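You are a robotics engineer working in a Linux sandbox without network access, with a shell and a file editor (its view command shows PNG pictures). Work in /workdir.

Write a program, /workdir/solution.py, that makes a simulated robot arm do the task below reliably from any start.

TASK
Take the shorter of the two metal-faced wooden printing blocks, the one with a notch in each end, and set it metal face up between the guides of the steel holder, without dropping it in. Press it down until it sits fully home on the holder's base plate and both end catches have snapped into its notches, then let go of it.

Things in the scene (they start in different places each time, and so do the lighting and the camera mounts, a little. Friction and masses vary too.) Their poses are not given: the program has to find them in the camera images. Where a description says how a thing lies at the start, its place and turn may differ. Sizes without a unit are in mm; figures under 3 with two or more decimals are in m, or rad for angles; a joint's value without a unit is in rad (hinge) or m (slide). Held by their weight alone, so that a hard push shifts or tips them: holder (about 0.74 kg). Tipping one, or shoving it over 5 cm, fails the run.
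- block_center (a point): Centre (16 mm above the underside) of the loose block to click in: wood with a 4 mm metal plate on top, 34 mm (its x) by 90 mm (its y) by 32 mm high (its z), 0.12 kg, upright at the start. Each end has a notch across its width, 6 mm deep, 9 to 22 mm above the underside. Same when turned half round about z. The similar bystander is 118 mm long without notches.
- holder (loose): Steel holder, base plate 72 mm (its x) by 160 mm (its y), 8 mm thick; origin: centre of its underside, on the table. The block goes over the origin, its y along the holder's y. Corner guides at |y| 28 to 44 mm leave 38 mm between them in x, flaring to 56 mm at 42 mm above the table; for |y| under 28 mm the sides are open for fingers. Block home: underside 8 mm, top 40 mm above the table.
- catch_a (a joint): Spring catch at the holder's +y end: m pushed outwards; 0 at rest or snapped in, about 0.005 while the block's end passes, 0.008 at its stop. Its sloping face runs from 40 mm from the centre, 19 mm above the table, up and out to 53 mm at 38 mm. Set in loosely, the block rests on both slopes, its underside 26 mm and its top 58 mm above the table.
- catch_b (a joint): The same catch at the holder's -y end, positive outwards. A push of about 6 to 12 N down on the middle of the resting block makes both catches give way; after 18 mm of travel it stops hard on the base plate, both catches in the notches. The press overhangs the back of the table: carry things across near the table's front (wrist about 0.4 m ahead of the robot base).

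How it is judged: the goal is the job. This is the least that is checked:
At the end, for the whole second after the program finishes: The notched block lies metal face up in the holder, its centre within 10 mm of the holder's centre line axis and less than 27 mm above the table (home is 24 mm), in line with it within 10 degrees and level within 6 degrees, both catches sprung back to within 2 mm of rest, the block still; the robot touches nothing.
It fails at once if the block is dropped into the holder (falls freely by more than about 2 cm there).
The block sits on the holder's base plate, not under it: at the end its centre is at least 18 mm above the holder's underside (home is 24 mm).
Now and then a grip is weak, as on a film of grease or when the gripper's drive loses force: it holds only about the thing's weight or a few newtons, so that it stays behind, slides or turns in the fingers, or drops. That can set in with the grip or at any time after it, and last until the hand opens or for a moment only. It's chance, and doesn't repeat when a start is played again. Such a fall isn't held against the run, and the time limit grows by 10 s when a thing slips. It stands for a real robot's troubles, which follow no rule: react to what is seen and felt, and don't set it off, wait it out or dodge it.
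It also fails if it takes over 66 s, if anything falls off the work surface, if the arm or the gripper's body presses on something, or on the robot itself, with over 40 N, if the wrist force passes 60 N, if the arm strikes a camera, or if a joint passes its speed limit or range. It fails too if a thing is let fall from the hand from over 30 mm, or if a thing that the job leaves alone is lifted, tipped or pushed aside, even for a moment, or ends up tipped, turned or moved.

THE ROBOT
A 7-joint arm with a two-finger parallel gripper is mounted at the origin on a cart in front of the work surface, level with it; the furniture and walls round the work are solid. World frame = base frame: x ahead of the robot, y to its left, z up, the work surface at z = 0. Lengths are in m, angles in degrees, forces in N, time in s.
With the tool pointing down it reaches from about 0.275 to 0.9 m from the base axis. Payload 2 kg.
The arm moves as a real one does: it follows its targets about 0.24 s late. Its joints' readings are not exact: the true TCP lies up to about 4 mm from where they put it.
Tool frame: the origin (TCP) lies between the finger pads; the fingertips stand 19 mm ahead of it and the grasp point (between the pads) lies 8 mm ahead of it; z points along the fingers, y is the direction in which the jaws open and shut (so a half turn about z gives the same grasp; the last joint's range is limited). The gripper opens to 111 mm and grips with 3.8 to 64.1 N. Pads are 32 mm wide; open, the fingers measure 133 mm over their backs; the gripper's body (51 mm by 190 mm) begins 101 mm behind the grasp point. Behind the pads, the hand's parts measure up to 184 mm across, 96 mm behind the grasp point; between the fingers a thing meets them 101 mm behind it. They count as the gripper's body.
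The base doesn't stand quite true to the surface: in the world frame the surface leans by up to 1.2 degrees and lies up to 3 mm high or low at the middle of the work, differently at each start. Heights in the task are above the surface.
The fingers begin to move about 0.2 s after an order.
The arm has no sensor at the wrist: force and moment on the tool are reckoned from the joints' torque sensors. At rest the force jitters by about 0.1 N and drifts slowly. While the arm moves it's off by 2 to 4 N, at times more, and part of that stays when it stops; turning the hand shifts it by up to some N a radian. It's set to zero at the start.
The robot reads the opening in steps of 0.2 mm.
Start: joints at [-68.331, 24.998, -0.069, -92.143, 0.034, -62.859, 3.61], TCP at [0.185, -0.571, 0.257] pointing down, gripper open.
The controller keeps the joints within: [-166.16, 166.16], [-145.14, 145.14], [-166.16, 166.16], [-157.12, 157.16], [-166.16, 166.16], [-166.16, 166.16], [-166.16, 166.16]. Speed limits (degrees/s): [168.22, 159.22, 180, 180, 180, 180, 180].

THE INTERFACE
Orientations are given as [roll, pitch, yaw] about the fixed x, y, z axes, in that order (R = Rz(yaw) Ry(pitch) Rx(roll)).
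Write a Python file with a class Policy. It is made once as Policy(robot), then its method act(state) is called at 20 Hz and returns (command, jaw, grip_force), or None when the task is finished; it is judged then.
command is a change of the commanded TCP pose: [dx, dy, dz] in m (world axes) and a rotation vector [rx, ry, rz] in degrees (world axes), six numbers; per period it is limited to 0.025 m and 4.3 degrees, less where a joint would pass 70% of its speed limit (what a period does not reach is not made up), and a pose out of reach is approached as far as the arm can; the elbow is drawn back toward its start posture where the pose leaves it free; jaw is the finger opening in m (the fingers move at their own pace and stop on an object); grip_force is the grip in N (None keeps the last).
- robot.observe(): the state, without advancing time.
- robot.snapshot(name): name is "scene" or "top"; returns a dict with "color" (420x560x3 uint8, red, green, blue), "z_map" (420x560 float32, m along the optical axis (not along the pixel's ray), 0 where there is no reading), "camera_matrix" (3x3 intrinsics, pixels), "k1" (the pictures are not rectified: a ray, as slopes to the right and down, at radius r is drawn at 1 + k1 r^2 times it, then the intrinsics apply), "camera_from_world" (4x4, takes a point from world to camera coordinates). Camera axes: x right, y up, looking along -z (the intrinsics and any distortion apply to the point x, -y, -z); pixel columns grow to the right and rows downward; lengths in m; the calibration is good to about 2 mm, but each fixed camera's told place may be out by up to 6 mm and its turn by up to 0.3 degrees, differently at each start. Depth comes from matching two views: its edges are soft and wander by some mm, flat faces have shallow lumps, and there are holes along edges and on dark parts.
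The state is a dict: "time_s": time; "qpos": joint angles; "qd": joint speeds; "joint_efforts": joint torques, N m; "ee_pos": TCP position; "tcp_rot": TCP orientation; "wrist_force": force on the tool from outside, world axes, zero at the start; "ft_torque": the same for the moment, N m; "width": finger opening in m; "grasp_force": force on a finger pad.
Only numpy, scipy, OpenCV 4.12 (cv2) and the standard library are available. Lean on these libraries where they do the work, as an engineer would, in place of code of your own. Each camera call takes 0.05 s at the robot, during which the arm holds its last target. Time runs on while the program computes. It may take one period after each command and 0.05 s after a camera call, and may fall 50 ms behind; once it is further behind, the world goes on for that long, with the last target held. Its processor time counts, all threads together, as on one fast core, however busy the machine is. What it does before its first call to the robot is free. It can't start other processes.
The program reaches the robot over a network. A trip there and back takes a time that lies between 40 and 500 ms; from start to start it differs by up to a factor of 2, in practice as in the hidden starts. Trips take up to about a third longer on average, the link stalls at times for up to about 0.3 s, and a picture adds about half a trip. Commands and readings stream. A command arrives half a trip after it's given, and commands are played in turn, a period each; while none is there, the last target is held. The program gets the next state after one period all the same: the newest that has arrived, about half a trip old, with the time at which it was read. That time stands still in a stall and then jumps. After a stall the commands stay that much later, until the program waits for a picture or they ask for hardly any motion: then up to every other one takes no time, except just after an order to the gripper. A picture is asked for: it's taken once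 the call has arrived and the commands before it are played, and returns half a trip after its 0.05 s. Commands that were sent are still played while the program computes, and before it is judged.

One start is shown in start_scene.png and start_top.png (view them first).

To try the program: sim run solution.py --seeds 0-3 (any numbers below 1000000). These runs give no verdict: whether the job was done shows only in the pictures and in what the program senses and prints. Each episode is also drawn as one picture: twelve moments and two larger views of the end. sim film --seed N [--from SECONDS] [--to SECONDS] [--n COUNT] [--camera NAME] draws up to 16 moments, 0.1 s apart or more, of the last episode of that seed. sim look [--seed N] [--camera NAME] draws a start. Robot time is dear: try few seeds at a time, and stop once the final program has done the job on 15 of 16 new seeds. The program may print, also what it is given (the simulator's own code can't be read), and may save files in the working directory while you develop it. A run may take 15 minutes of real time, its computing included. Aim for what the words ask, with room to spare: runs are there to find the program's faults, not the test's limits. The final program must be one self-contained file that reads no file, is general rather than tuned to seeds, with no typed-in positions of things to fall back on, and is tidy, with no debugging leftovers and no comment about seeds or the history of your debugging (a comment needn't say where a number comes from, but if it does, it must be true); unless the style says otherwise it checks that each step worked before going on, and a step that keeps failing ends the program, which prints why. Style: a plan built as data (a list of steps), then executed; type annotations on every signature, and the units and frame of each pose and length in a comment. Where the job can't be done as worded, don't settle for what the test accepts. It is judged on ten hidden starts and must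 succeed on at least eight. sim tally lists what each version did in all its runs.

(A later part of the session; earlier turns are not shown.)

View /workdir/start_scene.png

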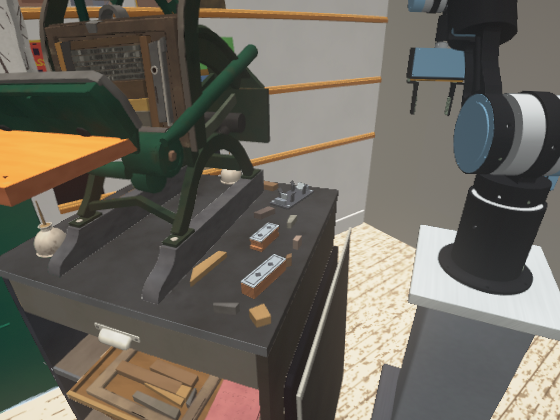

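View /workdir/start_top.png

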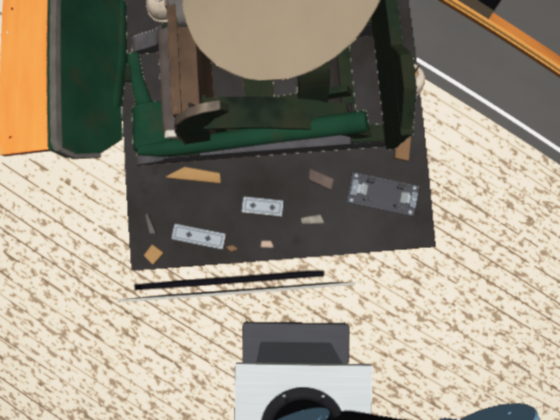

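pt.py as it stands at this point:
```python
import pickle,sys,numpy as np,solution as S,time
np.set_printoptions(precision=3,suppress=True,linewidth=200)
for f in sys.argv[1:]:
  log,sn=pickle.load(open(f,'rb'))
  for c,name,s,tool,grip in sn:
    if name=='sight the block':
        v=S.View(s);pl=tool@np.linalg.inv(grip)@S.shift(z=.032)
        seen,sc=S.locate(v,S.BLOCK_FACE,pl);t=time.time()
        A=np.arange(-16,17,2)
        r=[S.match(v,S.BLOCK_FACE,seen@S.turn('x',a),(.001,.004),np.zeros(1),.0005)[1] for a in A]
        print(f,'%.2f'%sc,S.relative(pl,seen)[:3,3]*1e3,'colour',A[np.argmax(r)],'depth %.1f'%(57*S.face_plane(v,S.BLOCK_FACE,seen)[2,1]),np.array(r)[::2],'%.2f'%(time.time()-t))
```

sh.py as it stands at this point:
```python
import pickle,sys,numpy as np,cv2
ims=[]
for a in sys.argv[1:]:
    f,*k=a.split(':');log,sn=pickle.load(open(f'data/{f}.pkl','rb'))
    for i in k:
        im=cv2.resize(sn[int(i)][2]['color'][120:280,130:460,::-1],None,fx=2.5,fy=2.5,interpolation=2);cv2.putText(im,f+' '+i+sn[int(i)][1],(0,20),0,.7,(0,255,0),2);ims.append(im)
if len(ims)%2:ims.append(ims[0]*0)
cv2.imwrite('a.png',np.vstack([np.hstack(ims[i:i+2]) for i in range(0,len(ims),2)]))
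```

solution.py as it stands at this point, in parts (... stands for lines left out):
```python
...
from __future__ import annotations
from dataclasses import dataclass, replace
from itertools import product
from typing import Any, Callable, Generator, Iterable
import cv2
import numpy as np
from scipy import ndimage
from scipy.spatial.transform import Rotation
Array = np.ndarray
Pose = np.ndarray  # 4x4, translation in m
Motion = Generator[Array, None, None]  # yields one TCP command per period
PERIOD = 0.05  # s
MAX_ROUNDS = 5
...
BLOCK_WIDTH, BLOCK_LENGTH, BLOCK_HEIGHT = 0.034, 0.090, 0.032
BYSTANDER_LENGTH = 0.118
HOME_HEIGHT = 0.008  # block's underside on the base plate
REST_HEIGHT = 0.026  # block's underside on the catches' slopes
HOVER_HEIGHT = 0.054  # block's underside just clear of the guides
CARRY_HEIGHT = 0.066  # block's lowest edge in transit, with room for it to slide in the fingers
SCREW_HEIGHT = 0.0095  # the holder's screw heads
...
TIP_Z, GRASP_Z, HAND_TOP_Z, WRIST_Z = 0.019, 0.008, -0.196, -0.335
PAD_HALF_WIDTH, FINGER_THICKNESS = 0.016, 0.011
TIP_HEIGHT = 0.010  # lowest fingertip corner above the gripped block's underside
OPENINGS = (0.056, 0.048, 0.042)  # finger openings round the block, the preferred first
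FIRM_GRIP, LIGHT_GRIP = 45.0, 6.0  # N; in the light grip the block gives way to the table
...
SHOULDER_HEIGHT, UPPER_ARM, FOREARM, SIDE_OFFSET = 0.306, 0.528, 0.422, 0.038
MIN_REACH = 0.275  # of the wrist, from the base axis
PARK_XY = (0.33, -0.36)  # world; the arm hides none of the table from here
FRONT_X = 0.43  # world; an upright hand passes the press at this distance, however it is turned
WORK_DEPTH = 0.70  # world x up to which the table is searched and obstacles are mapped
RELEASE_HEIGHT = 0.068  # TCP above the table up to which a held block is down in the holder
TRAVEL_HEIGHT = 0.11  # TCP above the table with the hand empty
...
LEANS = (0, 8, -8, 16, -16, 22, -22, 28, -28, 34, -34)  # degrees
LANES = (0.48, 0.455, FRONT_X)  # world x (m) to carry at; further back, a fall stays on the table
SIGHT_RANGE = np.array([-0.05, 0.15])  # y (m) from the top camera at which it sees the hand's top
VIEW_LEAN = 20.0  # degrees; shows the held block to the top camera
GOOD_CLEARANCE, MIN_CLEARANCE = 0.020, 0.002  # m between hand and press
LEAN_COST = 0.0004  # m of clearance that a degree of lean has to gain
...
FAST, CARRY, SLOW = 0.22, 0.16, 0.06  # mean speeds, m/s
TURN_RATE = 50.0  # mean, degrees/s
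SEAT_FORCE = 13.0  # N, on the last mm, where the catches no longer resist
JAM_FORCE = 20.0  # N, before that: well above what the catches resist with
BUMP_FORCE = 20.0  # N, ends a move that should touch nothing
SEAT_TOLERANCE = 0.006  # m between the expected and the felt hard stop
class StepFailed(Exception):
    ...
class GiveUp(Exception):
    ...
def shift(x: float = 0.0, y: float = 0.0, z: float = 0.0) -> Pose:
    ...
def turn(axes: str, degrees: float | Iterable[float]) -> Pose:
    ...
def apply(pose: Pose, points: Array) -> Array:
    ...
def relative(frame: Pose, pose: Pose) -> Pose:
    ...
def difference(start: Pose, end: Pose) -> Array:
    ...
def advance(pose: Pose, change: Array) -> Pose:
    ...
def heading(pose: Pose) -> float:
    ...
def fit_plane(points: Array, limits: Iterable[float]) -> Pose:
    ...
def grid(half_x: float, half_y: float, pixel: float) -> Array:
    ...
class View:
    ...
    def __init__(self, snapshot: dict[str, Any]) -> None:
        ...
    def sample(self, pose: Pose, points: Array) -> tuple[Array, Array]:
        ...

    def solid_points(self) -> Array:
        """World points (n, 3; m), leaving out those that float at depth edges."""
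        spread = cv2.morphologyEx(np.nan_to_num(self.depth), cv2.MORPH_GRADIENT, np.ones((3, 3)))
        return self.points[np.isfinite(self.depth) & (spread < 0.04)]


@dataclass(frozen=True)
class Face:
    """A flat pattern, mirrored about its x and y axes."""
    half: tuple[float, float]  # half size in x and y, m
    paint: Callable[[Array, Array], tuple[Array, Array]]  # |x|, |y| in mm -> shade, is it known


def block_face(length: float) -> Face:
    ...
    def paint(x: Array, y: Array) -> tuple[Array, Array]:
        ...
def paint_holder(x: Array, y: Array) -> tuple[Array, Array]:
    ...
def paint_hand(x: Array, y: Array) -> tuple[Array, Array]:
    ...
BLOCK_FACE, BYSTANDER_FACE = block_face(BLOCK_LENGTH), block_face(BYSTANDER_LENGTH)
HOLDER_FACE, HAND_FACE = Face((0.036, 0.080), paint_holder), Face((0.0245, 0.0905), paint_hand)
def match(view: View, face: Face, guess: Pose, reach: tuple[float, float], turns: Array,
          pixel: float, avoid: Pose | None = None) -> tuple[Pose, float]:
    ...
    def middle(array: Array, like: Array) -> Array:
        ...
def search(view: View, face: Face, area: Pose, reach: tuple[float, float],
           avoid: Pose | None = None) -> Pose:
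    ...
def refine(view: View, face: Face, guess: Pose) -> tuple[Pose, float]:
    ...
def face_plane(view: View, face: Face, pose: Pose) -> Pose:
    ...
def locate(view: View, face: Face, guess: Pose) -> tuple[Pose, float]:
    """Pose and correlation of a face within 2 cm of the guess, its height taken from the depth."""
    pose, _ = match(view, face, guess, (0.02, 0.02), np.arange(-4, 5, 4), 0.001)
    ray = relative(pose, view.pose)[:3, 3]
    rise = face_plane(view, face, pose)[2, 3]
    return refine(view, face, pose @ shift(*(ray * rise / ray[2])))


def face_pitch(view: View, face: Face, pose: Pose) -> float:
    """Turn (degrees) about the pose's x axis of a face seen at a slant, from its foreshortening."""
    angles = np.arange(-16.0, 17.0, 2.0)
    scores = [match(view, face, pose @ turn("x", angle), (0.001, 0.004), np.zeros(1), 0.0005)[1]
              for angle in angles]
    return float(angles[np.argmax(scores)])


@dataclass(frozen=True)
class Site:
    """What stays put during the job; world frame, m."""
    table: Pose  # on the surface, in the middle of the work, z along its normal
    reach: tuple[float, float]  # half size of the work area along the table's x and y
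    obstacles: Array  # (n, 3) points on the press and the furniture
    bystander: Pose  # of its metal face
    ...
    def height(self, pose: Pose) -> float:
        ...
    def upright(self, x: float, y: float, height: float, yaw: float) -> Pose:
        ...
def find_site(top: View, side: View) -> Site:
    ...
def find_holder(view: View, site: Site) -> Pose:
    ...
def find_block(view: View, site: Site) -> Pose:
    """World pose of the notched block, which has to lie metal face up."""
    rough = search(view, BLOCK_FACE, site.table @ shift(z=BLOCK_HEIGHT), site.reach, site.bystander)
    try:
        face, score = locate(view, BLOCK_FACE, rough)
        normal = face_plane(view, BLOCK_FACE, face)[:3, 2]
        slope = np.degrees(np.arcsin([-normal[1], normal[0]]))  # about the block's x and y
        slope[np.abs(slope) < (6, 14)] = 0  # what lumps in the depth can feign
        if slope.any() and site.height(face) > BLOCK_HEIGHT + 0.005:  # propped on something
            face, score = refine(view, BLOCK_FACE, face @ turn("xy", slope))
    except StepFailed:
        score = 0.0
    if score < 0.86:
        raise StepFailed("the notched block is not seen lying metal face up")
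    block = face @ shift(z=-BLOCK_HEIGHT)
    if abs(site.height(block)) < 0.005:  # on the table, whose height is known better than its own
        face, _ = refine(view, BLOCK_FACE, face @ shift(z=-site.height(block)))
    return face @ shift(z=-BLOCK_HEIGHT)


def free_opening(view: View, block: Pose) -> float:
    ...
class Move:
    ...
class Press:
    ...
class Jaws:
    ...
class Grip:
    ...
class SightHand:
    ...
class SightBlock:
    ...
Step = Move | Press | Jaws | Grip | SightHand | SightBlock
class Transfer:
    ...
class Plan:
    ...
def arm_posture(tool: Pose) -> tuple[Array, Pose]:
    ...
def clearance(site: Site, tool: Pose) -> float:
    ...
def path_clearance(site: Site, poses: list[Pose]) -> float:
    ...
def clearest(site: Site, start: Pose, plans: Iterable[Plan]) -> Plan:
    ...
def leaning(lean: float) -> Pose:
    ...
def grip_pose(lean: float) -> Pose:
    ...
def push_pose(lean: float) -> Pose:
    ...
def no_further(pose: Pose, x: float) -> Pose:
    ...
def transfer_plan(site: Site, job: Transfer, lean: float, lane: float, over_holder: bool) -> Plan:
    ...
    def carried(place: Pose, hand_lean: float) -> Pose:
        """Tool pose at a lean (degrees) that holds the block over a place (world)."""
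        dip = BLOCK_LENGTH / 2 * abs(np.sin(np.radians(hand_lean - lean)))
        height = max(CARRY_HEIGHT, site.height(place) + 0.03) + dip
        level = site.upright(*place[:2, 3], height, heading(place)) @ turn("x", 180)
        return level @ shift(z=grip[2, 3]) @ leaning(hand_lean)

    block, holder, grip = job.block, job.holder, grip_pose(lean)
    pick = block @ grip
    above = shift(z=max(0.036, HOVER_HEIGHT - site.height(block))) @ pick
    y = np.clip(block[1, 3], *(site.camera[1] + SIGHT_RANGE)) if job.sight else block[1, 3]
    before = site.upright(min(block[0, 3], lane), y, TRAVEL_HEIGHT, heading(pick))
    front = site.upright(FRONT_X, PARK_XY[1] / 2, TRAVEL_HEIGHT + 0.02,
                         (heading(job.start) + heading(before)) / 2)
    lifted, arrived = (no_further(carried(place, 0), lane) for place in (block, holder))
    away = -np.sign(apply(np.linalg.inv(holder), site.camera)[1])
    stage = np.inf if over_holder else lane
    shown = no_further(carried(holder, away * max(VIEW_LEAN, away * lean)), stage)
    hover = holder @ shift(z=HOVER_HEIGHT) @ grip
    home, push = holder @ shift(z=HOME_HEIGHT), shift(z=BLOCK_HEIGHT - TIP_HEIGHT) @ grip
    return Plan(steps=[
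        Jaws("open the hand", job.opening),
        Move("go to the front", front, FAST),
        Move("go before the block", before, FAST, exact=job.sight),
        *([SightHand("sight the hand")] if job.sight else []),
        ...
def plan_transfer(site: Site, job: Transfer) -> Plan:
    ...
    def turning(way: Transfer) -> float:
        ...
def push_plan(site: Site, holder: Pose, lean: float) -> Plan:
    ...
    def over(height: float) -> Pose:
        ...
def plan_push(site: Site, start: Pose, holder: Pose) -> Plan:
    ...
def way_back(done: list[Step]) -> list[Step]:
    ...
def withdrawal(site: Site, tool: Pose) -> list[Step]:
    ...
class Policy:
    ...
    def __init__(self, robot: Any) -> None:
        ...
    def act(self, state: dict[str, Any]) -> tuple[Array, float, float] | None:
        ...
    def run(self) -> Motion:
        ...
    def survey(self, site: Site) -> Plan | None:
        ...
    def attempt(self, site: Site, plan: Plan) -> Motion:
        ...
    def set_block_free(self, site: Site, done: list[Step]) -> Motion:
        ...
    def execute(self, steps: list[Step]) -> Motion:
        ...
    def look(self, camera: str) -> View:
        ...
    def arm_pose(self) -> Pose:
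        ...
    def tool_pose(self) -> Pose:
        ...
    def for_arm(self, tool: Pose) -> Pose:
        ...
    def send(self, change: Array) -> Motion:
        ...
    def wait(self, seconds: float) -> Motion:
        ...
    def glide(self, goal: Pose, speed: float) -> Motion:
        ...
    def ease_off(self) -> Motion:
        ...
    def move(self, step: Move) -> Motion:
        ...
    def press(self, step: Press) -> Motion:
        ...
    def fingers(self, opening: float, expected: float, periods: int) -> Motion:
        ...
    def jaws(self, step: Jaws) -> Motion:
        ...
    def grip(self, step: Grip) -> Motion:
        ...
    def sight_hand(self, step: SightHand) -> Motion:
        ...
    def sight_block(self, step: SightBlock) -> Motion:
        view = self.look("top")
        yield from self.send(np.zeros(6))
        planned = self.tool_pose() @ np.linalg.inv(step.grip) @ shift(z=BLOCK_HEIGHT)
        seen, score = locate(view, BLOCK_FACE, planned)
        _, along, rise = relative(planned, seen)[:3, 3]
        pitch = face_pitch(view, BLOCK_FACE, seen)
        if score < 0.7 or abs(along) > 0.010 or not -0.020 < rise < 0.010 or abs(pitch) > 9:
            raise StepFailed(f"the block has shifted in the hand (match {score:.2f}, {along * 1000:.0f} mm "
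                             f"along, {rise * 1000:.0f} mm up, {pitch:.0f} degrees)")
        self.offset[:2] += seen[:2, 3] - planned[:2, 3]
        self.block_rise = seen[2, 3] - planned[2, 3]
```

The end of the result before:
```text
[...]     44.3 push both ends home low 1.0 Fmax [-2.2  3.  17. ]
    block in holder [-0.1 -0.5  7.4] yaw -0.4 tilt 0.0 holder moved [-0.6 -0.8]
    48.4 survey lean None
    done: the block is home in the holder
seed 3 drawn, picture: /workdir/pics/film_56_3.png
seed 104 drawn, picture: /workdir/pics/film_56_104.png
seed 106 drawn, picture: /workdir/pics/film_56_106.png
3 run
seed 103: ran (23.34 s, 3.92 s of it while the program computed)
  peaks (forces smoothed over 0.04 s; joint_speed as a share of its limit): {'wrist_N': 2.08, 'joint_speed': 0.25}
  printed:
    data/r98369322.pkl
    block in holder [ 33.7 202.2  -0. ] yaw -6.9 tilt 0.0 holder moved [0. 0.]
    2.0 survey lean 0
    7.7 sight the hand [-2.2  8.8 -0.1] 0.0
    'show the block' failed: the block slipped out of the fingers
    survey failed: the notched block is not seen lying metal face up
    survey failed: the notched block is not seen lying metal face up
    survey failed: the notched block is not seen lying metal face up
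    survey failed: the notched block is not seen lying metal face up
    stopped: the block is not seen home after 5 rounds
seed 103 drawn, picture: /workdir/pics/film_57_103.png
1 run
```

```bash
cd /workdir; python3 pt.py data/r*.pkl | cut -c6-; python3 sh.py r98369322:2:-1 r97802650:4:5
```

View /workdir/a.png

```text
r86818187.pkl 0.97 [ 0.027  1.086 -2.412] colour 0 depth 0.8 [0.838 0.883 0.929 0.959 0.969 0.963 0.951 0.937 0.924] 0.14
r88186575.pkl 0.98 [0.955 4.088 0.59 ] colour 0 depth 0.9 [0.964 0.967 0.971 0.978 0.979 0.976 0.967 0.949 0.92 ] 0.22
r88186581.pkl 0.94 [0.988 3.224 0.283] colour -2 depth -1.0 [0.821 0.86  0.904 0.936 0.938 0.901 0.845 0.785 0.739] 0.24
r88187219.pkl 0.97 [-0.331  3.866  1.907] colour 0 depth -1.4 [0.964 0.967 0.97  0.974 0.977 0.971 0.953 0.918 0.872] 0.19
r88187585.pkl 0.98 [-2.65  -2.148  0.611] colour 0 depth 2.1 [0.888 0.93  0.957 0.97  0.976 0.973 0.97  0.966 0.96 ] 0.17
r89308849.pkl 0.95 [-1.511  6.024 -2.592] colour 0 depth -0.3 [0.916 0.926 0.937 0.946 0.951 0.943 0.922 0.885 0.848] 0.22
r89309407.pkl 0.97 [-1.423 -3.31  -0.118] colour 0 depth -2.5 [0.79  0.848 0.895 0.948 0.971 0.963 0.937 0.907 0.881] 0.22
r89310144.pkl 0.95 [ 1.051 -2.172  0.302] colour 2 depth 1.4 [0.809 0.864 0.898 0.927 0.947 0.946 0.94  0.929 0.919] 0.20
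r89314220.pkl 0.97 [-2.33  -0.125 -3.047] colour 0 depth 4.2 [0.776 0.837 0.896 0.949 0.972 0.967 0.947 0.924 0.904] 0.22
r89688896.pkl 0.96 [ 1.172 -2.114 -1.56 ] colour 0 depth 0.7 [0.809 0.864 0.917 0.948 0.956 0.947 0.94  0.928 0.916] 0.20
r89724033.pkl 0.93 [ 1.143  5.543 -1.704] colour -2 depth -1.2 [0.808 0.836 0.88  0.921 0.927 0.889 0.838 0.768 0.731] 0.22
r89735386.pkl 0.96 [-0.073 -2.211 -4.919] colour 2 depth 3.2 [0.758 0.819 0.883 0.936 0.962 0.962 0.946 0.923 0.905] 0.21
r89749063.pkl 0.97 [0.347 3.014 1.276] colour 0 depth 1.6 [0.921 0.934 0.949 0.964 0.971 0.963 0.934 0.888 0.84 ] 0.20
r91602342.pkl 0.93 [ 0.429  5.971 -1.521] colour -2 depth -1.4 [0.819 0.847 0.892 0.929 0.931 0.894 0.842 0.776 0.739] 0.20
r92273873.pkl 0.96 [-0.852  5.009 -2.011] colour 0 depth 1.8 [0.92  0.93  0.941 0.952 0.958 0.953 0.932 0.896 0.853] 0.18
r96276063.pkl 0.92 [ 0.427  4.29  -0.079] colour -2 depth -0.8 [0.773 0.803 0.857 0.897 0.905 0.862 0.801 0.737 0.69 ] 0.20
r96276070.pkl 0.97 [-0.089  3.785  2.926] colour 0 depth -2.9 [0.969 0.97  0.973 0.975 0.976 0.974 0.966 0.948 0.917] 0.20
r96278500.pkl 0.96 [-0.413  1.81   0.723] colour 2 depth 0.0 [0.92  0.934 0.936 0.94  0.951 0.943 0.93  0.903 0.865] 0.20
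r96729740.pkl 0.96 [-0.605 -2.973 -0.047] colour 0 depth 2.3 [0.815 0.867 0.907 0.935 0.955 0.95  0.934 0.92  0.906] 0.21
r96731356.pkl 0.96 [ 1.269 -3.192 -0.891] colour 2 depth 0.8 [0.808 0.864 0.912 0.95  0.961 0.959 0.948 0.939 0.925] 0.16
r97802650.pkl 0.95 [ 0.857 -2.763 -0.967] colour 6 depth 1.6 [0.824 0.867 0.9   0.934 0.942 0.938 0.939 0.933 0.92 ] 0.22
r97802650.pkl 0.97 [-0.697 -2.002  0.018] colour 6 depth 1.4 [0.823 0.892 0.93  0.953 0.962 0.959 0.958 0.942 0.928] 0.23
r97802731.pkl 0.93 [1.231 3.548 1.571] colour -2 depth -0.7 [0.832 0.863 0.9   0.93  0.931 0.893 0.849 0.79  0.748] 0.23
r97802731.pkl 0.95 [0.351 3.569 1.507] colour -2 depth -1.6 [0.891 0.911 0.932 0.949 0.952 0.927 0.874 0.835 0.782] 0.23
r97804020.pkl 0.96 [-0.326 -1.866 -0.237] colour 2 depth 3.1 [0.79  0.843 0.902 0.938 0.959 0.956 0.945 0.929 0.916] 0.24
```

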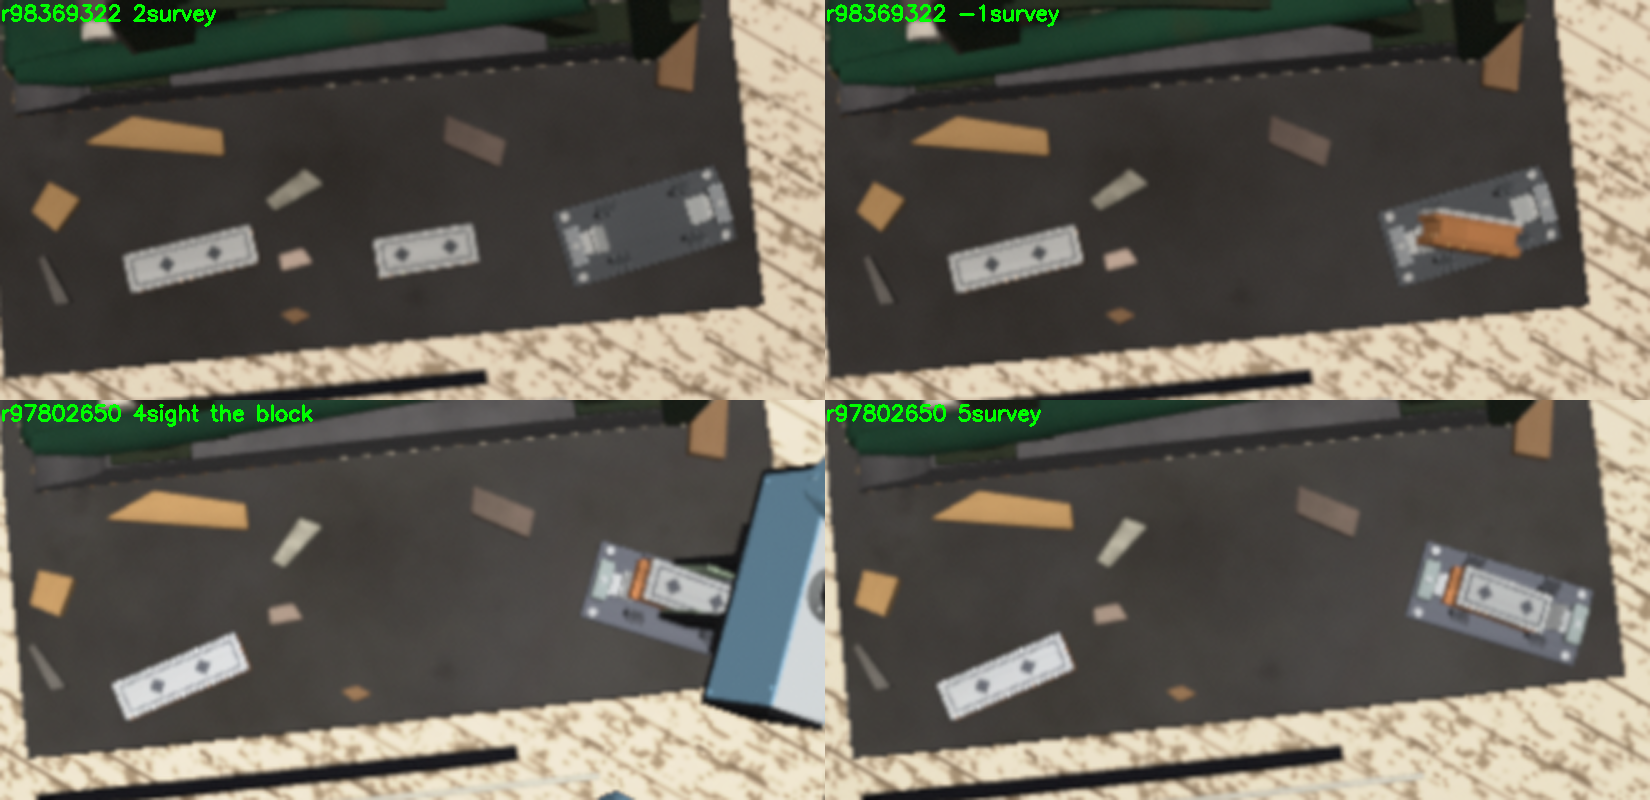

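```bash
cd /workdir; python3 - <<'E'
s=open('solution.py').read()
def rep(a,b):
    global s
    assert s.count(a)==1,a
    s=s.replace(a,b)
def between(a,b,new):
    global s
    i=s.index(a);j=s.index(b,i) if b else len(s)
    s=s[:i]+new+s[j:]
between("def face_pitch","@dataclass(frozen=True)\nclass Site",'''def face_slope(view: View, face: Face, pose: Pose) -> Array:
    """How far (degrees) the depth shows the face turned about the pose's x and y axes."""
    normal = face_plane(view, face, pose)[:3, 2]
    return np.degrees(np.arcsin([-normal[1], normal[0]]))


''')
between("        normal = face_plane(view, BLOCK_FACE, face)","        slope[np.abs","        slope = face_slope(view, BLOCK_FACE, face)\n")
rep("pitch = face_pitch(view, BLOCK_FACE, seen)","pitch, _ = face_slope(view, BLOCK_FACE, seen)")
open('solution.py','w').write(s)
d=open('dev.py').read();i=d.index('_fp=');j=d.index('_fb=');open('dev.py','w').write(d[:i]+d[j:])
E
cat > hs.py <<'E'
import pickle,glob,numpy as np,solution as S
for f in sorted(glob.glob('data/r*.pkl')):
    log,sn=pickle.load(open(f,'rb'))
    for c,name,s,tool,grip in sn[:4]:
        if name=='sight the hand':
            rep=tool@S.shift(z=S.HAND_TOP_Z)@S.turn('x',180);p,sc=S.locate(S.View(s),S.HAND_FACE,rep);print('y %.2f yaw %4.0f score %.2f dyaw %.1f'%(tool[1,3],S.heading(tool),sc,S.difference(rep,p)[5]))
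E
python3 hs.py | sort -k6 | uniq| head -12; cat solution.py
```

```text
y 0.29 yaw   -7 score 0.87 dyaw -0.8
y 0.29 yaw   -7 score 0.87 dyaw -1.5
y 0.04 yaw  -72 score 0.93 dyaw 0.0
y 0.10 yaw  131 score 0.94 dyaw 0.0
y 0.22 yaw  157 score 0.95 dyaw -0.8
y 0.10 yaw  131 score 0.95 dyaw 0.0
y 0.02 yaw  -80 score 0.95 dyaw 0.4
y 0.13 yaw  -14 score 0.96 dyaw -0.4
y 0.18 yaw   11 score 0.97 dyaw -0.3
y 0.18 yaw   12 score 0.97 dyaw -0.3
y 0.12 yaw  -33 score 0.97 dyaw -0.8
y 0.00 yaw  -22 score 0.97 dyaw 0.0
"""Click the notched printing block into its steel holder.

Each round surveys the table with the top camera, builds a plan (a list of steps) for what it
saw and executes it. The program ends when a survey shows the block home, or when it gives up.

Units: m, s, N and degrees. A pose is a 4x4 matrix, by default in the world frame as the top
camera sees it. The arm's own idea of the world is shifted against that by some mm; the shift is
measured by looking at the hand, and taken off each target just before it is sent.
Object frames: origin in the middle of the underside, y along the length, z up.
"""
from __future__ import annotations

from dataclasses import dataclass, replace
from itertools import product
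from typing import Any, Callable, Generator, Iterable

import cv2
import numpy as np
from scipy import ndimage
from scipy.spatial.transform import Rotation

Array = np.ndarray
Pose = np.ndarray  # 4x4, translation in m
Motion = Generator[Array, None, None]  # yields one TCP command per period

PERIOD = 0.05  # s
MAX_ROUNDS = 5

# Block and holder: lengths in m, heights above the table.
BLOCK_WIDTH, BLOCK_LENGTH, BLOCK_HEIGHT = 0.034, 0.090, 0.032
BYSTANDER_LENGTH = 0.118
HOME_HEIGHT = 0.008  # block's underside on the base plate
REST_HEIGHT = 0.026  # block's underside on the catches' slopes
HOVER_HEIGHT = 0.054  # block's underside just clear of the guides
CARRY_HEIGHT = 0.066  # block's lowest edge in transit, with room for it to slide in the fingers
SCREW_HEIGHT = 0.0095  # the holder's screw heads

# Hand: lengths in m, tool frame.
TIP_Z, GRASP_Z, HAND_TOP_Z, WRIST_Z = 0.019, 0.008, -0.196, -0.335
PAD_HALF_WIDTH, FINGER_THICKNESS = 0.016, 0.011
TIP_HEIGHT = 0.010  # lowest fingertip corner above the gripped block's underside
OPENINGS = (0.056, 0.048, 0.042)  # finger openings round the block, the preferred first
FIRM_GRIP, LIGHT_GRIP = 45.0, 6.0  # N; in the light grip the block gives way to the table

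# Arm: lengths in m.
SHOULDER_HEIGHT, UPPER_ARM, FOREARM, SIDE_OFFSET = 0.306, 0.528, 0.422, 0.038
MIN_REACH = 0.275  # of the wrist, from the base axis
PARK_XY = (0.33, -0.36)  # world; the arm hides none of the table from here
FRONT_X = 0.43  # world; an upright hand passes the press at this distance, however it is turned
WORK_DEPTH = 0.70  # world x up to which the table is searched and obstacles are mapped
RELEASE_HEIGHT = 0.068  # TCP above the table up to which a held block is down in the holder
TRAVEL_HEIGHT = 0.11  # TCP above the table with the hand empty

# Planning. A lean tips the hand about the jaw axis, which keeps the pads flat on the block.
LEANS = (0, 8, -8, 16, -16, 22, -22, 28, -28, 34, -34)  # degrees
LANES = (0.48, 0.455, FRONT_X)  # world x (m) to carry at; further back, a fall stays on the table
SIGHT_RANGE = np.array([-0.05, 0.15])  # y (m) from the top camera at which it sees the hand's top
VIEW_LEAN = 20.0  # degrees; shows the held block to the top camera
GOOD_CLEARANCE, MIN_CLEARANCE = 0.020, 0.002  # m between hand and press
LEAN_COST = 0.0004  # m of clearance that a degree of lean has to gain

# Motion and forces.
FAST, CARRY, SLOW = 0.22, 0.16, 0.06  # mean speeds, m/s
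TURN_RATE = 50.0  # mean, degrees/s
SEAT_FORCE = 13.0  # N, on the last mm, where the catches no longer resist
JAM_FORCE = 20.0  # N, before that: well above what the catches resist with
BUMP_FORCE = 20.0  # N, ends a move that should touch nothing
SEAT_TOLERANCE = 0.006  # m between the expected and the felt hard stop


class StepFailed(Exception):
    """A step did not work; another round may."""


class GiveUp(Exception):
    """The job cannot be continued."""


# ---------------------------------------------------------------- geometry

def shift(x: float = 0.0, y: float = 0.0, z: float = 0.0) -> Pose:
    """Translation, in m."""
    pose = np.eye(4)
    pose[:3, 3] = x, y, z
    return pose


def turn(axes: str, degrees: float | Iterable[float]) -> Pose:
    """Rotation about the given fixed axes."""
    pose = np.eye(4)
    pose[:3, :3] = Rotation.from_euler(axes, degrees, degrees=True).as_matrix()
    return pose


def apply(pose: Pose, points: Array) -> Array:
    """Points (..., 3; m) taken from the pose's frame into its parent frame."""
    return points @ pose[:3, :3].T + pose[:3, 3]


def relative(frame: Pose, pose: Pose) -> Pose:
    """The pose expressed in the given frame."""
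    return np.linalg.inv(frame) @ pose


def difference(start: Pose, end: Pose) -> Array:
    """Translation (m) and rotation vector (degrees) from start to end, world axes."""
    rotation = Rotation.from_matrix(end[:3, :3] @ start[:3, :3].T)
    return np.r_[end[:3, 3] - start[:3, 3], rotation.as_rotvec(degrees=True)]


def advance(pose: Pose, change: Array) -> Pose:
    """The pose after a change as given by difference()."""
    result = shift(*(pose[:3, 3] + change[:3]))
    result[:3, :3] = Rotation.from_rotvec(change[3:], degrees=True).as_matrix() @ pose[:3, :3]
    return result


def heading(pose: Pose) -> float:
    """Direction of the pose's x axis about the vertical, degrees."""
    return float(np.degrees(np.arctan2(pose[1, 0], pose[0, 0])))


def fit_plane(points: Array, limits: Iterable[float]) -> Pose:
    """Pose above the origin of the plane through points (n, 3), trimmed at each limit (m)."""
    terms = np.c_[points[:, :2], np.ones(len(points))]
    plane = np.array([0.0, 0.0, np.median(points[:, 2])])
    for limit in limits:
        near = np.abs(terms @ plane - points[:, 2]) < limit
        plane = np.linalg.lstsq(terms[near], points[near, 2], rcond=None)[0]
    return shift(z=plane[2]) @ turn("xy", np.degrees(np.arctan([plane[1], -plane[0]])))


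def grid(half_x: float, half_y: float, pixel: float) -> Array:
    """Centred points (rows along y, columns along x, 3) in the plane z = 0; all in m."""
    nx, ny = round(half_x / pixel), round(half_y / pixel)
    y, x = np.mgrid[-ny:ny + 1, -nx:nx + 1] * pixel
    return np.dstack([x, y, np.zeros_like(x)])


# ---------------------------------------------------------------- vision

class View:
    """One snapshot, with its depth turned into world points (m; NaN without a reading)."""

    def __init__(self, snapshot: dict[str, Any]) -> None:
        self.intrinsics = np.asarray(snapshot["camera_matrix"], float)
        self.k1 = float(snapshot["k1"])
        self.from_world = turn("x", 180) @ snapshot["camera_from_world"]  # OpenCV camera axes
        self.pose = np.linalg.inv(self.from_world)
        self.whiteness = snapshot["color"].min(axis=2).astype(np.float32)
        self.depth = np.where(snapshot["z_map"] > 0, snapshot["z_map"], np.nan)
        rows, columns = np.indices(self.depth.shape, np.float32)
        pixels = np.dstack([columns, rows])
        slopes = cv2.undistortPoints(pixels.reshape(-1, 1, 2), self.intrinsics,
                                     np.array([self.k1, 0, 0, 0])).reshape(pixels.shape)
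        rays = np.dstack([slopes, np.ones_like(rows)])
        self.points = apply(self.pose, rays * self.depth[..., None]).astype(np.float32)

    def sample(self, pose: Pose, points: Array) -> tuple[Array, Array]:
        """Whiteness and 3D reading along the rays to a grid of points; m, in the pose's frame."""
        seen = apply(self.from_world @ pose, points)
        slopes = seen[..., :2] / seen[..., 2:]
        slopes *= 1 + self.k1 * (slopes ** 2).sum(axis=-1, keepdims=True)
        pixels = (slopes @ self.intrinsics[:2, :2].T + self.intrinsics[:2, 2]).astype(np.float32)
        readings = cv2.remap(self.points, pixels, None, cv2.INTER_NEAREST)
        return (cv2.remap(self.whiteness, pixels, None, cv2.INTER_CUBIC),
                apply(np.linalg.inv(pose), readings))

    def solid_points(self) -> Array:
        """World points (n, 3; m), leaving out those that float at depth edges."""
        spread = cv2.morphologyEx(np.nan_to_num(self.depth), cv2.MORPH_GRADIENT, np.ones((3, 3)))
        return self.points[np.isfinite(self.depth) & (spread < 0.04)]


@dataclass(frozen=True)
class Face:
    """A flat pattern, mirrored about its x and y axes."""
    half: tuple[float, float]  # half size in x and y, m
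    paint: Callable[[Array, Array], tuple[Array, Array]]  # |x|, |y| in mm -> shade, is it known


def block_face(length: float) -> Face:
    """Metal face of a block of this length (m): white, with a border line and two diamonds."""
    end = length * 500  # mm

    def paint(x: Array, y: Array) -> tuple[Array, Array]:
        outside = np.maximum(x - 17, y - end)
        shade = np.select([outside > 0, np.abs(outside + 5.5) < 1.25, x + np.abs(y - 22) < 7],
                          [0.1, 0.7, 0.25], 1.0)
        return shade, (outside < 4) & ((x > 13) | (y < end - 2))  # catches may adjoin the ends
    return Face((BLOCK_WIDTH / 2, length / 2), paint)


def paint_holder(x: Array, y: Array) -> tuple[Array, Array]:
    """The base plate's rim and its four screws; the raised parts are left out."""
    outside = np.maximum(x - 36, y - 80)
    shade = np.select([outside > 0, np.hypot(x - 29, y - 70) < 4.5], [0.0, 1.0], 0.2)
    return shade, (outside < 5) & (((x > 22) & (y > 58)) | ((x > 28) & (y < 20)))


def paint_hand(x: Array, y: Array) -> tuple[Array, Array]:
    """The white top of the gripper's body, beside the wrist."""
    outside = np.maximum(x - 24.5, y - 90.5)
    return np.where(outside > 0, 0.0, 1.0), (outside < 4) & (y > 30)


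BLOCK_FACE, BYSTANDER_FACE = block_face(BLOCK_LENGTH), block_face(BYSTANDER_LENGTH)
HOLDER_FACE, HAND_FACE = Face((0.036, 0.080), paint_holder), Face((0.0245, 0.0905), paint_hand)


def match(view: View, face: Face, guess: Pose, reach: tuple[float, float], turns: Array,
          pixel: float, avoid: Pose | None = None) -> tuple[Pose, float]:
    """Best pose of the face in the guess's plane, and its correlation.

    Searches +-reach (m) along the guess's x and y and the given turns (degrees) about its z, at
    pixel m per pixel. A small search leaves out what is hidden; a wide one keeps to places at
    about the plane's height and away from the pose to avoid.
    """
    sin, cos = np.abs(np.sin(np.radians(turns))), np.abs(np.cos(np.radians(turns)))
    half_x, half_y = np.array(face.half) + 0.005
    cells = grid((half_x * cos + half_y * sin).max(), (half_x * sin + half_y * cos).max(), pixel)
    places = grid(*reach, pixel)
    image, readings = view.sample(guess, grid(*(cells[-1, -1] + places[-1, -1])[:2], pixel))
    heights = readings[..., 2]

    def middle(array: Array, like: Array) -> Array:
        top, left = (np.subtract(array.shape, like.shape[:2])) // 2
        return array[top:top + like.shape[0], left:left + like.shape[1]]

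    visible, allowed = np.ones(cells.shape[:2], bool), np.ones(places.shape[:2], bool)
    if max(reach) < 0.03:
        visible = middle(ndimage.distance_transform_edt(~(heights > 0.04)) * pixel > 0.008, cells)
    else:
        allowed = ~(np.abs(middle(heights, places)) > 0.045)
    if avoid is not None:
        allowed &= np.linalg.norm(places - relative(guess, avoid)[:3, 3], axis=2) > 0.03

    best = guess, -1.0
    for angle in turns:
        local = np.abs(apply(turn("z", -angle), cells)) * 1000
        shade, known = face.paint(local[..., 0], local[..., 1])
        if (known & visible).sum() < 0.2 * known.sum():
            continue
        template = cv2.GaussianBlur(shade.astype(np.float32), (0, 0), max(0.0015 / pixel, 0.8))
        scores = cv2.matchTemplate(image, template, cv2.TM_CCOEFF_NORMED,
                                   mask=(known & visible).astype(np.uint8))
        scores = np.where(allowed & (scores <= 1), scores, -1)
        peak = np.unravel_index(scores.argmax(), scores.shape)
        if scores[peak] > best[1]:
            best = guess @ shift(*places[peak]) @ turn("z", angle), float(scores[peak])
    return best


def search(view: View, face: Face, area: Pose, reach: tuple[float, float],
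           avoid: Pose | None = None) -> Pose:
    """Rough pose of a face lying anywhere within +-reach (m) in the plane of the area."""
    return match(view, face, area, reach, np.arange(0, 180, 5), 0.003, avoid)[0]


def refine(view: View, face: Face, guess: Pose) -> tuple[Pose, float]:
    """Exact pose in the guess's plane, and the correlation, of a face within a few mm of it."""
    guess, _ = match(view, face, guess, (0.006, 0.006), np.arange(-6, 7, 1.5), 0.001)
    return match(view, face, guess, (0.0018, 0.0018), np.arange(-1.2, 1.3, 0.4), 0.0003)


def face_plane(view: View, face: Face, pose: Pose) -> Pose:
    """The plane that the depth shows inside the face's outline, in the face's own frame."""
    _, readings = view.sample(pose, grid(face.half[0] - 0.006, face.half[1] - 0.008, 0.002))
    clear = ndimage.binary_erosion(~(readings[..., 2] > 0.04), iterations=4, border_value=1)
    points = readings[clear & (np.abs(readings[..., 2]) < 0.04)]
    if len(points) < 60:
        raise StepFailed("there is no surface where the face should be")
    return fit_plane(points, (0.025, 0.010))


def locate(view: View, face: Face, guess: Pose) -> tuple[Pose, float]:
    """Pose and correlation of a face within 2 cm of the guess, its height taken from the depth."""
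    pose, _ = match(view, face, guess, (0.02, 0.02), np.arange(-4, 5, 4), 0.001)
    ray = relative(pose, view.pose)[:3, 3]
    rise = face_plane(view, face, pose)[2, 3]
    return refine(view, face, pose @ shift(*(ray * rise / ray[2])))


def face_slope(view: View, face: Face, pose: Pose) -> Array:
    """How far (degrees) the depth shows the face turned about the pose's x and y axes."""
    normal = face_plane(view, face, pose)[:3, 2]
    return np.degrees(np.arcsin([-normal[1], normal[0]]))


@dataclass(frozen=True)
class Site:
    """What stays put during the job; world frame, m."""
    table: Pose  # on the surface, in the middle of the work, z along its normal
    reach: tuple[float, float]  # half size of the work area along the table's x and y
    obstacles: Array  # (n, 3) points on the press and the furniture
    bystander: Pose  # of its metal face
    camera: Array  # position of the top camera

    def height(self, pose: Pose) -> float:
        """Height (m) of the pose's origin above the table."""
        return float(relative(self.table, pose)[2, 3])

    def upright(self, x: float, y: float, height: float, yaw: float) -> Pose:
        """Tool pose square to the table over world (x, y), height (m) above it; yaw in degrees."""
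        u, v, _ = relative(self.table, shift(x, y, self.table[2, 3]))[:3, 3]
        return self.table @ shift(u, v, height) @ turn("xz", (180, yaw))
< truncated lines 319-572 >
... hover, CARRY, exact=True),
        Move("lower between the guides", holder @ shift(z=REST_HEIGHT + 0.006) @ grip, SLOW, exact=True),
        Press("press the block home", home @ grip),
        Jaws("let go", OPENINGS[0]),
        Move("rise above the block", shift(z=0.012) @ home @ push, SLOW, exact=True),
        Jaws("shut the hand", 0.0),
        Move("go down to the face", shift(z=0.006) @ home @ push, SLOW),
        Press("push both ends home", home @ push),
    ], lean=lean)


def plan_transfer(site: Site, job: Transfer) -> Plan:
    """The transfer with the least lean and the least turning that keeps clear of the press."""
    def turning(way: Transfer) -> float:
        """Degrees, with those of the empty hand counting half."""
        return (np.linalg.norm(difference(way.start, way.block @ leaning(0))[3:]) / 2
                + np.linalg.norm(difference(way.block, way.holder)[3:]))

    ways = sorted((replace(job, block=job.block @ turn("z", a), holder=job.holder @ turn("z", b))
                   for a, b in product((0, 180), repeat=2)), key=turning)
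    choices = product(LEANS, ways, LANES, (True, False))
    return clearest(site, job.start, (transfer_plan(site, way, lean, lane, over_holder)
                                      for lean, way, lane, over_holder in choices))


def push_plan(site: Site, holder: Pose, lean: float) -> Plan:
    """Press a block that lies loose in the holder home with the shut fingers."""
    def over(height: float) -> Pose:
        """Tool pose on a block whose underside is at this height (m) in the holder."""
        return holder @ shift(z=height) @ push_pose(lean)

    hover = over(REST_HEIGHT + 0.014)
    return Plan(steps=[
        Jaws("shut the hand", 0.0),
        Move("go before the holder", shift(z=0.02) @ no_further(hover, FRONT_X), FAST),
        Move("go over the block", hover, CARRY, exact=True),
        Press("push the block home", over(HOME_HEIGHT)),
    ], lean=lean)


def plan_push(site: Site, start: Pose, holder: Pose) -> Plan:
    """The push with the least lean and the least turning that keeps clear of the press."""
    frames = sorted((holder @ turn("z", angle) for angle in (0, 90, 180, 270)),
                    key=lambda frame: np.linalg.norm(difference(start, frame @ leaning(0))[3:]))
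    return clearest(site, start, (push_plan(site, frame, lean) for lean, frame in product(LEANS, frames)))


def way_back(done: list[Step]) -> list[Step]:
    """Retrace the steps done so far to where the block was gripped, and set it down there."""
    gripped = next(index for index, step in enumerate(done) if isinstance(step, Grip))
    pick, *trail = [step.tool for step in done[gripped - 1:] if isinstance(step, Move)]
    return [
        *(Move("carry the block back", tool, CARRY) for tool in reversed(trail)),
        Grip("ease the grip", LIGHT_GRIP),
        Move("set the block down", pick, SLOW / 2, exact=True),
    ]


def withdrawal(site: Site, tool: Pose) -> list[Step]:
    """Take the empty hand from a tool pose (world) up, away from the press and out of view."""
    corners = apply(relative(site.table, tool), np.array([[side * PAD_HALF_WIDTH, 0, TIP_Z]
                                                          for side in (-1, 1)]))
    raised = shift(z=max(0.0, HOVER_HEIGHT + TIP_HEIGHT - corners[:, 2].min())) @ tool
    front = no_further(raised, FRONT_X + 0.03)
    return [
        Move("rise", raised, SLOW, exact=True),
        Move("draw back from the press", front, FAST),
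        Move("park", site.upright(*PARK_XY, TRAVEL_HEIGHT, np.clip(heading(tool), -150, 90)),
             FAST, exact=True),
    ]


# ---------------------------------------------------------------- execution

class Policy:
    """Runs the job as a generator that is advanced by one command per period."""

    def __init__(self, robot: Any) -> None:
        self.robot = robot
        self.state: dict[str, Any] = robot.observe()
        self.target = self.arm_pose()  # commanded tool pose, in the arm's world
        self.offset = np.zeros(3)  # m, world: the hand as seen, less as the arm reports it
        self.block_rise = 0.0  # m: height of the held block as seen, less as planned
        self.sighted = False  # the offset has been measured
        self.jaw = float(self.state["width"])  # commanded opening, m
        self.grip_force = FIRM_GRIP  # N
        self.holding = False
        self.seated = False  # the last round's plan worked to its end: a hard stop was felt at home
        self.job = self.run()

    def act(self, state: dict[str, Any]) -> tuple[Array, float, float] | None:
        self.state = state
        command = next(self.job, None)
        return None if command is None else (command, self.jaw, self.grip_force)

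    def run(self) -> Motion:
        try:
            site = find_site(self.look("top"), self.look("scene"))
            for _ in range(MAX_ROUNDS):
                try:
                    plan = self.survey(site)
                except StepFailed as failure:
                    print(f"survey failed: {failure}")
                    continue
                if plan is None:
                    print("done: the block is home in the holder")
                    return
                yield from self.attempt(site, plan)
            raise GiveUp(f"the block is not seen home after {MAX_ROUNDS} rounds")
        except (GiveUp, StepFailed) as reason:
            print(f"stopped: {reason}")

    def survey(self, site: Site) -> Plan | None:
        """The plan for what the top camera shows; None if the job is done."""
        view = self.look("top")
        holder, block = find_holder(view, site), find_block(view, site)
        inside = relative(holder, block)
        across, along, height = inside[:3, 3]
        in_line = abs(inside[0, 1]) < np.sin(np.radians(8))
        if not (in_line and abs(across) < 0.006 and abs(along) < 0.007 and height < REST_HEIGHT + 0.008):
            sight = not self.sighted or block[1, 3] > site.camera[1] + SIGHT_RANGE[0]
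            job = Transfer(self.tool_pose(), block, holder, free_opening(view, block), sight)
            return plan_transfer(site, job)
        if self.seated and height < HOME_HEIGHT + 0.005 and abs(along) < 0.003:
            return None
        return plan_push(site, self.tool_pose(), holder)

    def attempt(self, site: Site, plan: Plan) -> Motion:
        """Execute a plan as far as it works, and leave the hand empty and out of view."""
        self.seated = False
        done: list[Step] = []
        try:
            for step in plan.steps:
                yield from self.execute([step])
                done.append(step)
            self.seated = True
        except StepFailed as failure:
            print(failure)
            yield from self.wait(0.4)
            yield from self.set_block_free(site, done)
        self.block_rise = 0.0
        yield from self.execute(withdrawal(site, self.tool_pose()))

    def set_block_free(self, site: Site, done: list[Step]) -> Motion:
        """Let go of a block still held: at once if it is down in the holder, else at its old place."""
        if self.holding and site.height(self.tool_pose()) > RELEASE_HEIGHT:
            self.block_rise = 0.0
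            try:
                yield from self.execute(way_back(done))
            except StepFailed as failure:
                print(failure)
        if self.holding and site.height(self.tool_pose()) > RELEASE_HEIGHT:
            raise GiveUp("the block cannot be set down")
        if self.holding:
            yield from self.execute([Jaws("let go", OPENINGS[0])])

    def execute(self, steps: list[Step]) -> Motion:
        actions = {Move: self.move, Press: self.press, Jaws: self.jaws, Grip: self.grip,
                   SightHand: self.sight_hand, SightBlock: self.sight_block}
        for step in steps:
            try:
                yield from actions[type(step)](step)
            except StepFailed as failure:
                raise StepFailed(f"'{step.name}' failed: {failure}") from None

    def look(self, camera: str) -> View:
        return View(self.robot.snapshot(camera))

    def arm_pose(self) -> Pose:
        """Tool pose as the arm reports it."""
        return shift(*self.state["ee_pos"]) @ turn("xyz", self.state["tcp_rot"])

    def tool_pose(self) -> Pose:
        """Tool pose in the world as seen, in the terms of the plan."""
        return shift(*self.offset) @ shift(z=self.block_rise) @ self.arm_pose()

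    def for_arm(self, tool: Pose) -> Pose:
        """A planned tool pose in the arm's world."""
        return shift(*-self.offset) @ shift(z=-self.block_rise) @ tool

    def send(self, change: Array) -> Motion:
        """Give one command (m and degrees, world axes), then check that a held block is still there."""
        self.target = advance(self.target, change)
        yield change
        if self.holding and self.state["width"] < BLOCK_WIDTH - 0.006:
            self.holding = False
            raise StepFailed("the block slipped out of the fingers")

    def wait(self, seconds: float) -> Motion:
        for _ in range(round(seconds / PERIOD)):
            yield np.zeros(6)

    def glide(self, goal: Pose, speed: float) -> Motion:
        """Ease the target to a pose in the arm's world; back off if the hand meets something."""
        change = difference(self.target, goal)
        distance, angle = np.linalg.norm(change[:3]), np.linalg.norm(change[3:])
        seconds = max(distance / speed, angle / TURN_RATE, np.sqrt(distance / 0.12), np.sqrt(angle / 50))
        time = np.linspace(0, 1, int(seconds / PERIOD) + 2)
        force = np.array(self.state["wrist_force"])
        for share in np.diff(time ** 2 * (3 - 2 * time)):
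            yield from self.send(change * share)
            if np.linalg.norm(self.state["wrist_force"] - force) > BUMP_FORCE:
                yield from self.ease_off()
                raise StepFailed("the hand met something")

    def ease_off(self) -> Motion:
        """Bring the target back to where the hand is, which takes the load off a contact."""
        change = difference(self.target, self.arm_pose())
        count = 1 + int(max(np.linalg.norm(change[:3]) / 0.008, np.linalg.norm(change[3:]) / 2))
        for _ in range(count):
            yield from self.send(change / count)

    def move(self, step: Move) -> Motion:
        goal = self.for_arm(step.tool)
        yield from self.glide(goal, step.speed)
        if not step.exact:
            return
        for _ in range(2):
            for _ in range(round(1.5 / PERIOD)):
                yield from self.send(np.zeros(6))
                error = difference(self.arm_pose(), goal)
                if np.linalg.norm(error[:3]) < 0.0012 and np.linalg.norm(error[3:]) < 0.4:
                    return
            if np.linalg.norm(error[:3]) < 0.003 and np.linalg.norm(error[3:]) < 1.0:
                return
            self.target = self.arm_pose()  # the controller has dropped part of the move
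            yield from self.glide(goal, SLOW)
        raise StepFailed("the arm does not get there")

    def press(self, step: Press) -> Motion:
        goal = self.for_arm(step.tool)
        way = difference(self.target, goal)[:3]
        way /= np.linalg.norm(way)
        readings = []
        for _ in range(4):
            yield from self.send(np.zeros(6))
            readings.append(self.state["wrist_force"])
        idle = np.mean(readings, axis=0)
        for _ in range(round(12 / PERIOD)):
            force = (idle - self.state["wrist_force"]) @ way  # N
            left = (goal[:3, 3] - self.state["ee_pos"]) @ way  # m
            stopped = force > (SEAT_FORCE if left < SEAT_TOLERANCE else JAM_FORCE)
            if stopped or left < -SEAT_TOLERANCE:
                break
            # The arm is stiff and late: limiting the target's lead limits the force at the stop.
            speed = np.interp(left, (0.004, 0.009), (0.003, 0.007))  # m/s
            lead = (self.target[:3, 3] - self.state["ee_pos"]) @ way
            travel = np.clip(0.001 + 0.5 * speed - lead, 0.0, speed * PERIOD)
            yield from self.send(np.r_[way * travel, 0, 0, 0])
        yield from self.ease_off()
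        if not stopped:
            raise StepFailed("no hard stop was felt")
        if abs(left) > SEAT_TOLERANCE:
            raise StepFailed(f"stopped {left * 1000:.0f} mm short")

    def fingers(self, opening: float, expected: float, periods: int) -> Motion:
        """Order an opening and wait for the expected one (m) to last some periods; else open."""
        self.jaw, self.holding = opening, False
        steady = 0
        for _ in range(round(1.6 / PERIOD)):
            yield from self.wait(PERIOD)
            steady = steady + 1 if abs(self.state["width"] - expected) < 0.003 else 0
            if steady >= periods:
                return
        width = self.state["width"]
        self.jaw = OPENINGS[0]
        yield from self.wait(0.6)
        raise StepFailed(f"the fingers stopped at {width * 1000:.0f} mm")

    def jaws(self, step: Jaws) -> Motion:
        self.block_rise = 0.0
        yield from self.fingers(step.opening, step.opening, 1)

    def grip(self, step: Grip) -> Motion:
        self.grip_force = step.force
        if self.holding:
            yield from self.wait(0.4)
            return
        opening = self.jaw
        for _ in range(3):
            yield from self.fingers(0.0, BLOCK_WIDTH, 6)
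            if self.state["grasp_force"] > 0.8 * step.force:
                self.holding = True
                return
            print(f"the grip is weak ({self.state['grasp_force']:.0f} N): gripping again")
            yield from self.fingers(opening, opening, 2)
        raise StepFailed("the grip stays weak")

    def sight_hand(self, step: SightHand) -> Motion:
        view = self.look("top")
        yield from self.wait(PERIOD)
        reported = self.arm_pose() @ shift(z=HAND_TOP_Z) @ turn("x", 180)
        seen, score = locate(view, HAND_FACE, reported)
        if score < 0.7:
            raise StepFailed(f"the hand is not seen (best match {score:.2f})")
        self.offset, self.sighted = seen[:3, 3] - reported[:3, 3], True

    def sight_block(self, step: SightBlock) -> Motion:
        view = self.look("top")
        yield from self.send(np.zeros(6))
        planned = self.tool_pose() @ np.linalg.inv(step.grip) @ shift(z=BLOCK_HEIGHT)
        seen, score = locate(view, BLOCK_FACE, planned)
        _, along, rise = relative(planned, seen)[:3, 3]
        pitch, _ = face_slope(view, BLOCK_FACE, seen)
        if score < 0.7 or abs(along) > 0.010 or not -0.020 < rise < 0.010 or abs(pitch) > 9:
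            raise StepFailed(f"the block has shifted in the hand (match {score:.2f}, {along * 1000:.0f} mm "
                             f"along, {rise * 1000:.0f} mm up, {pitch:.0f} degrees)")
        self.offset[:2] += seen[:2, 3] - planned[:2, 3]
        self.block_rise = seen[2, 3] - planned[2, 3]
```

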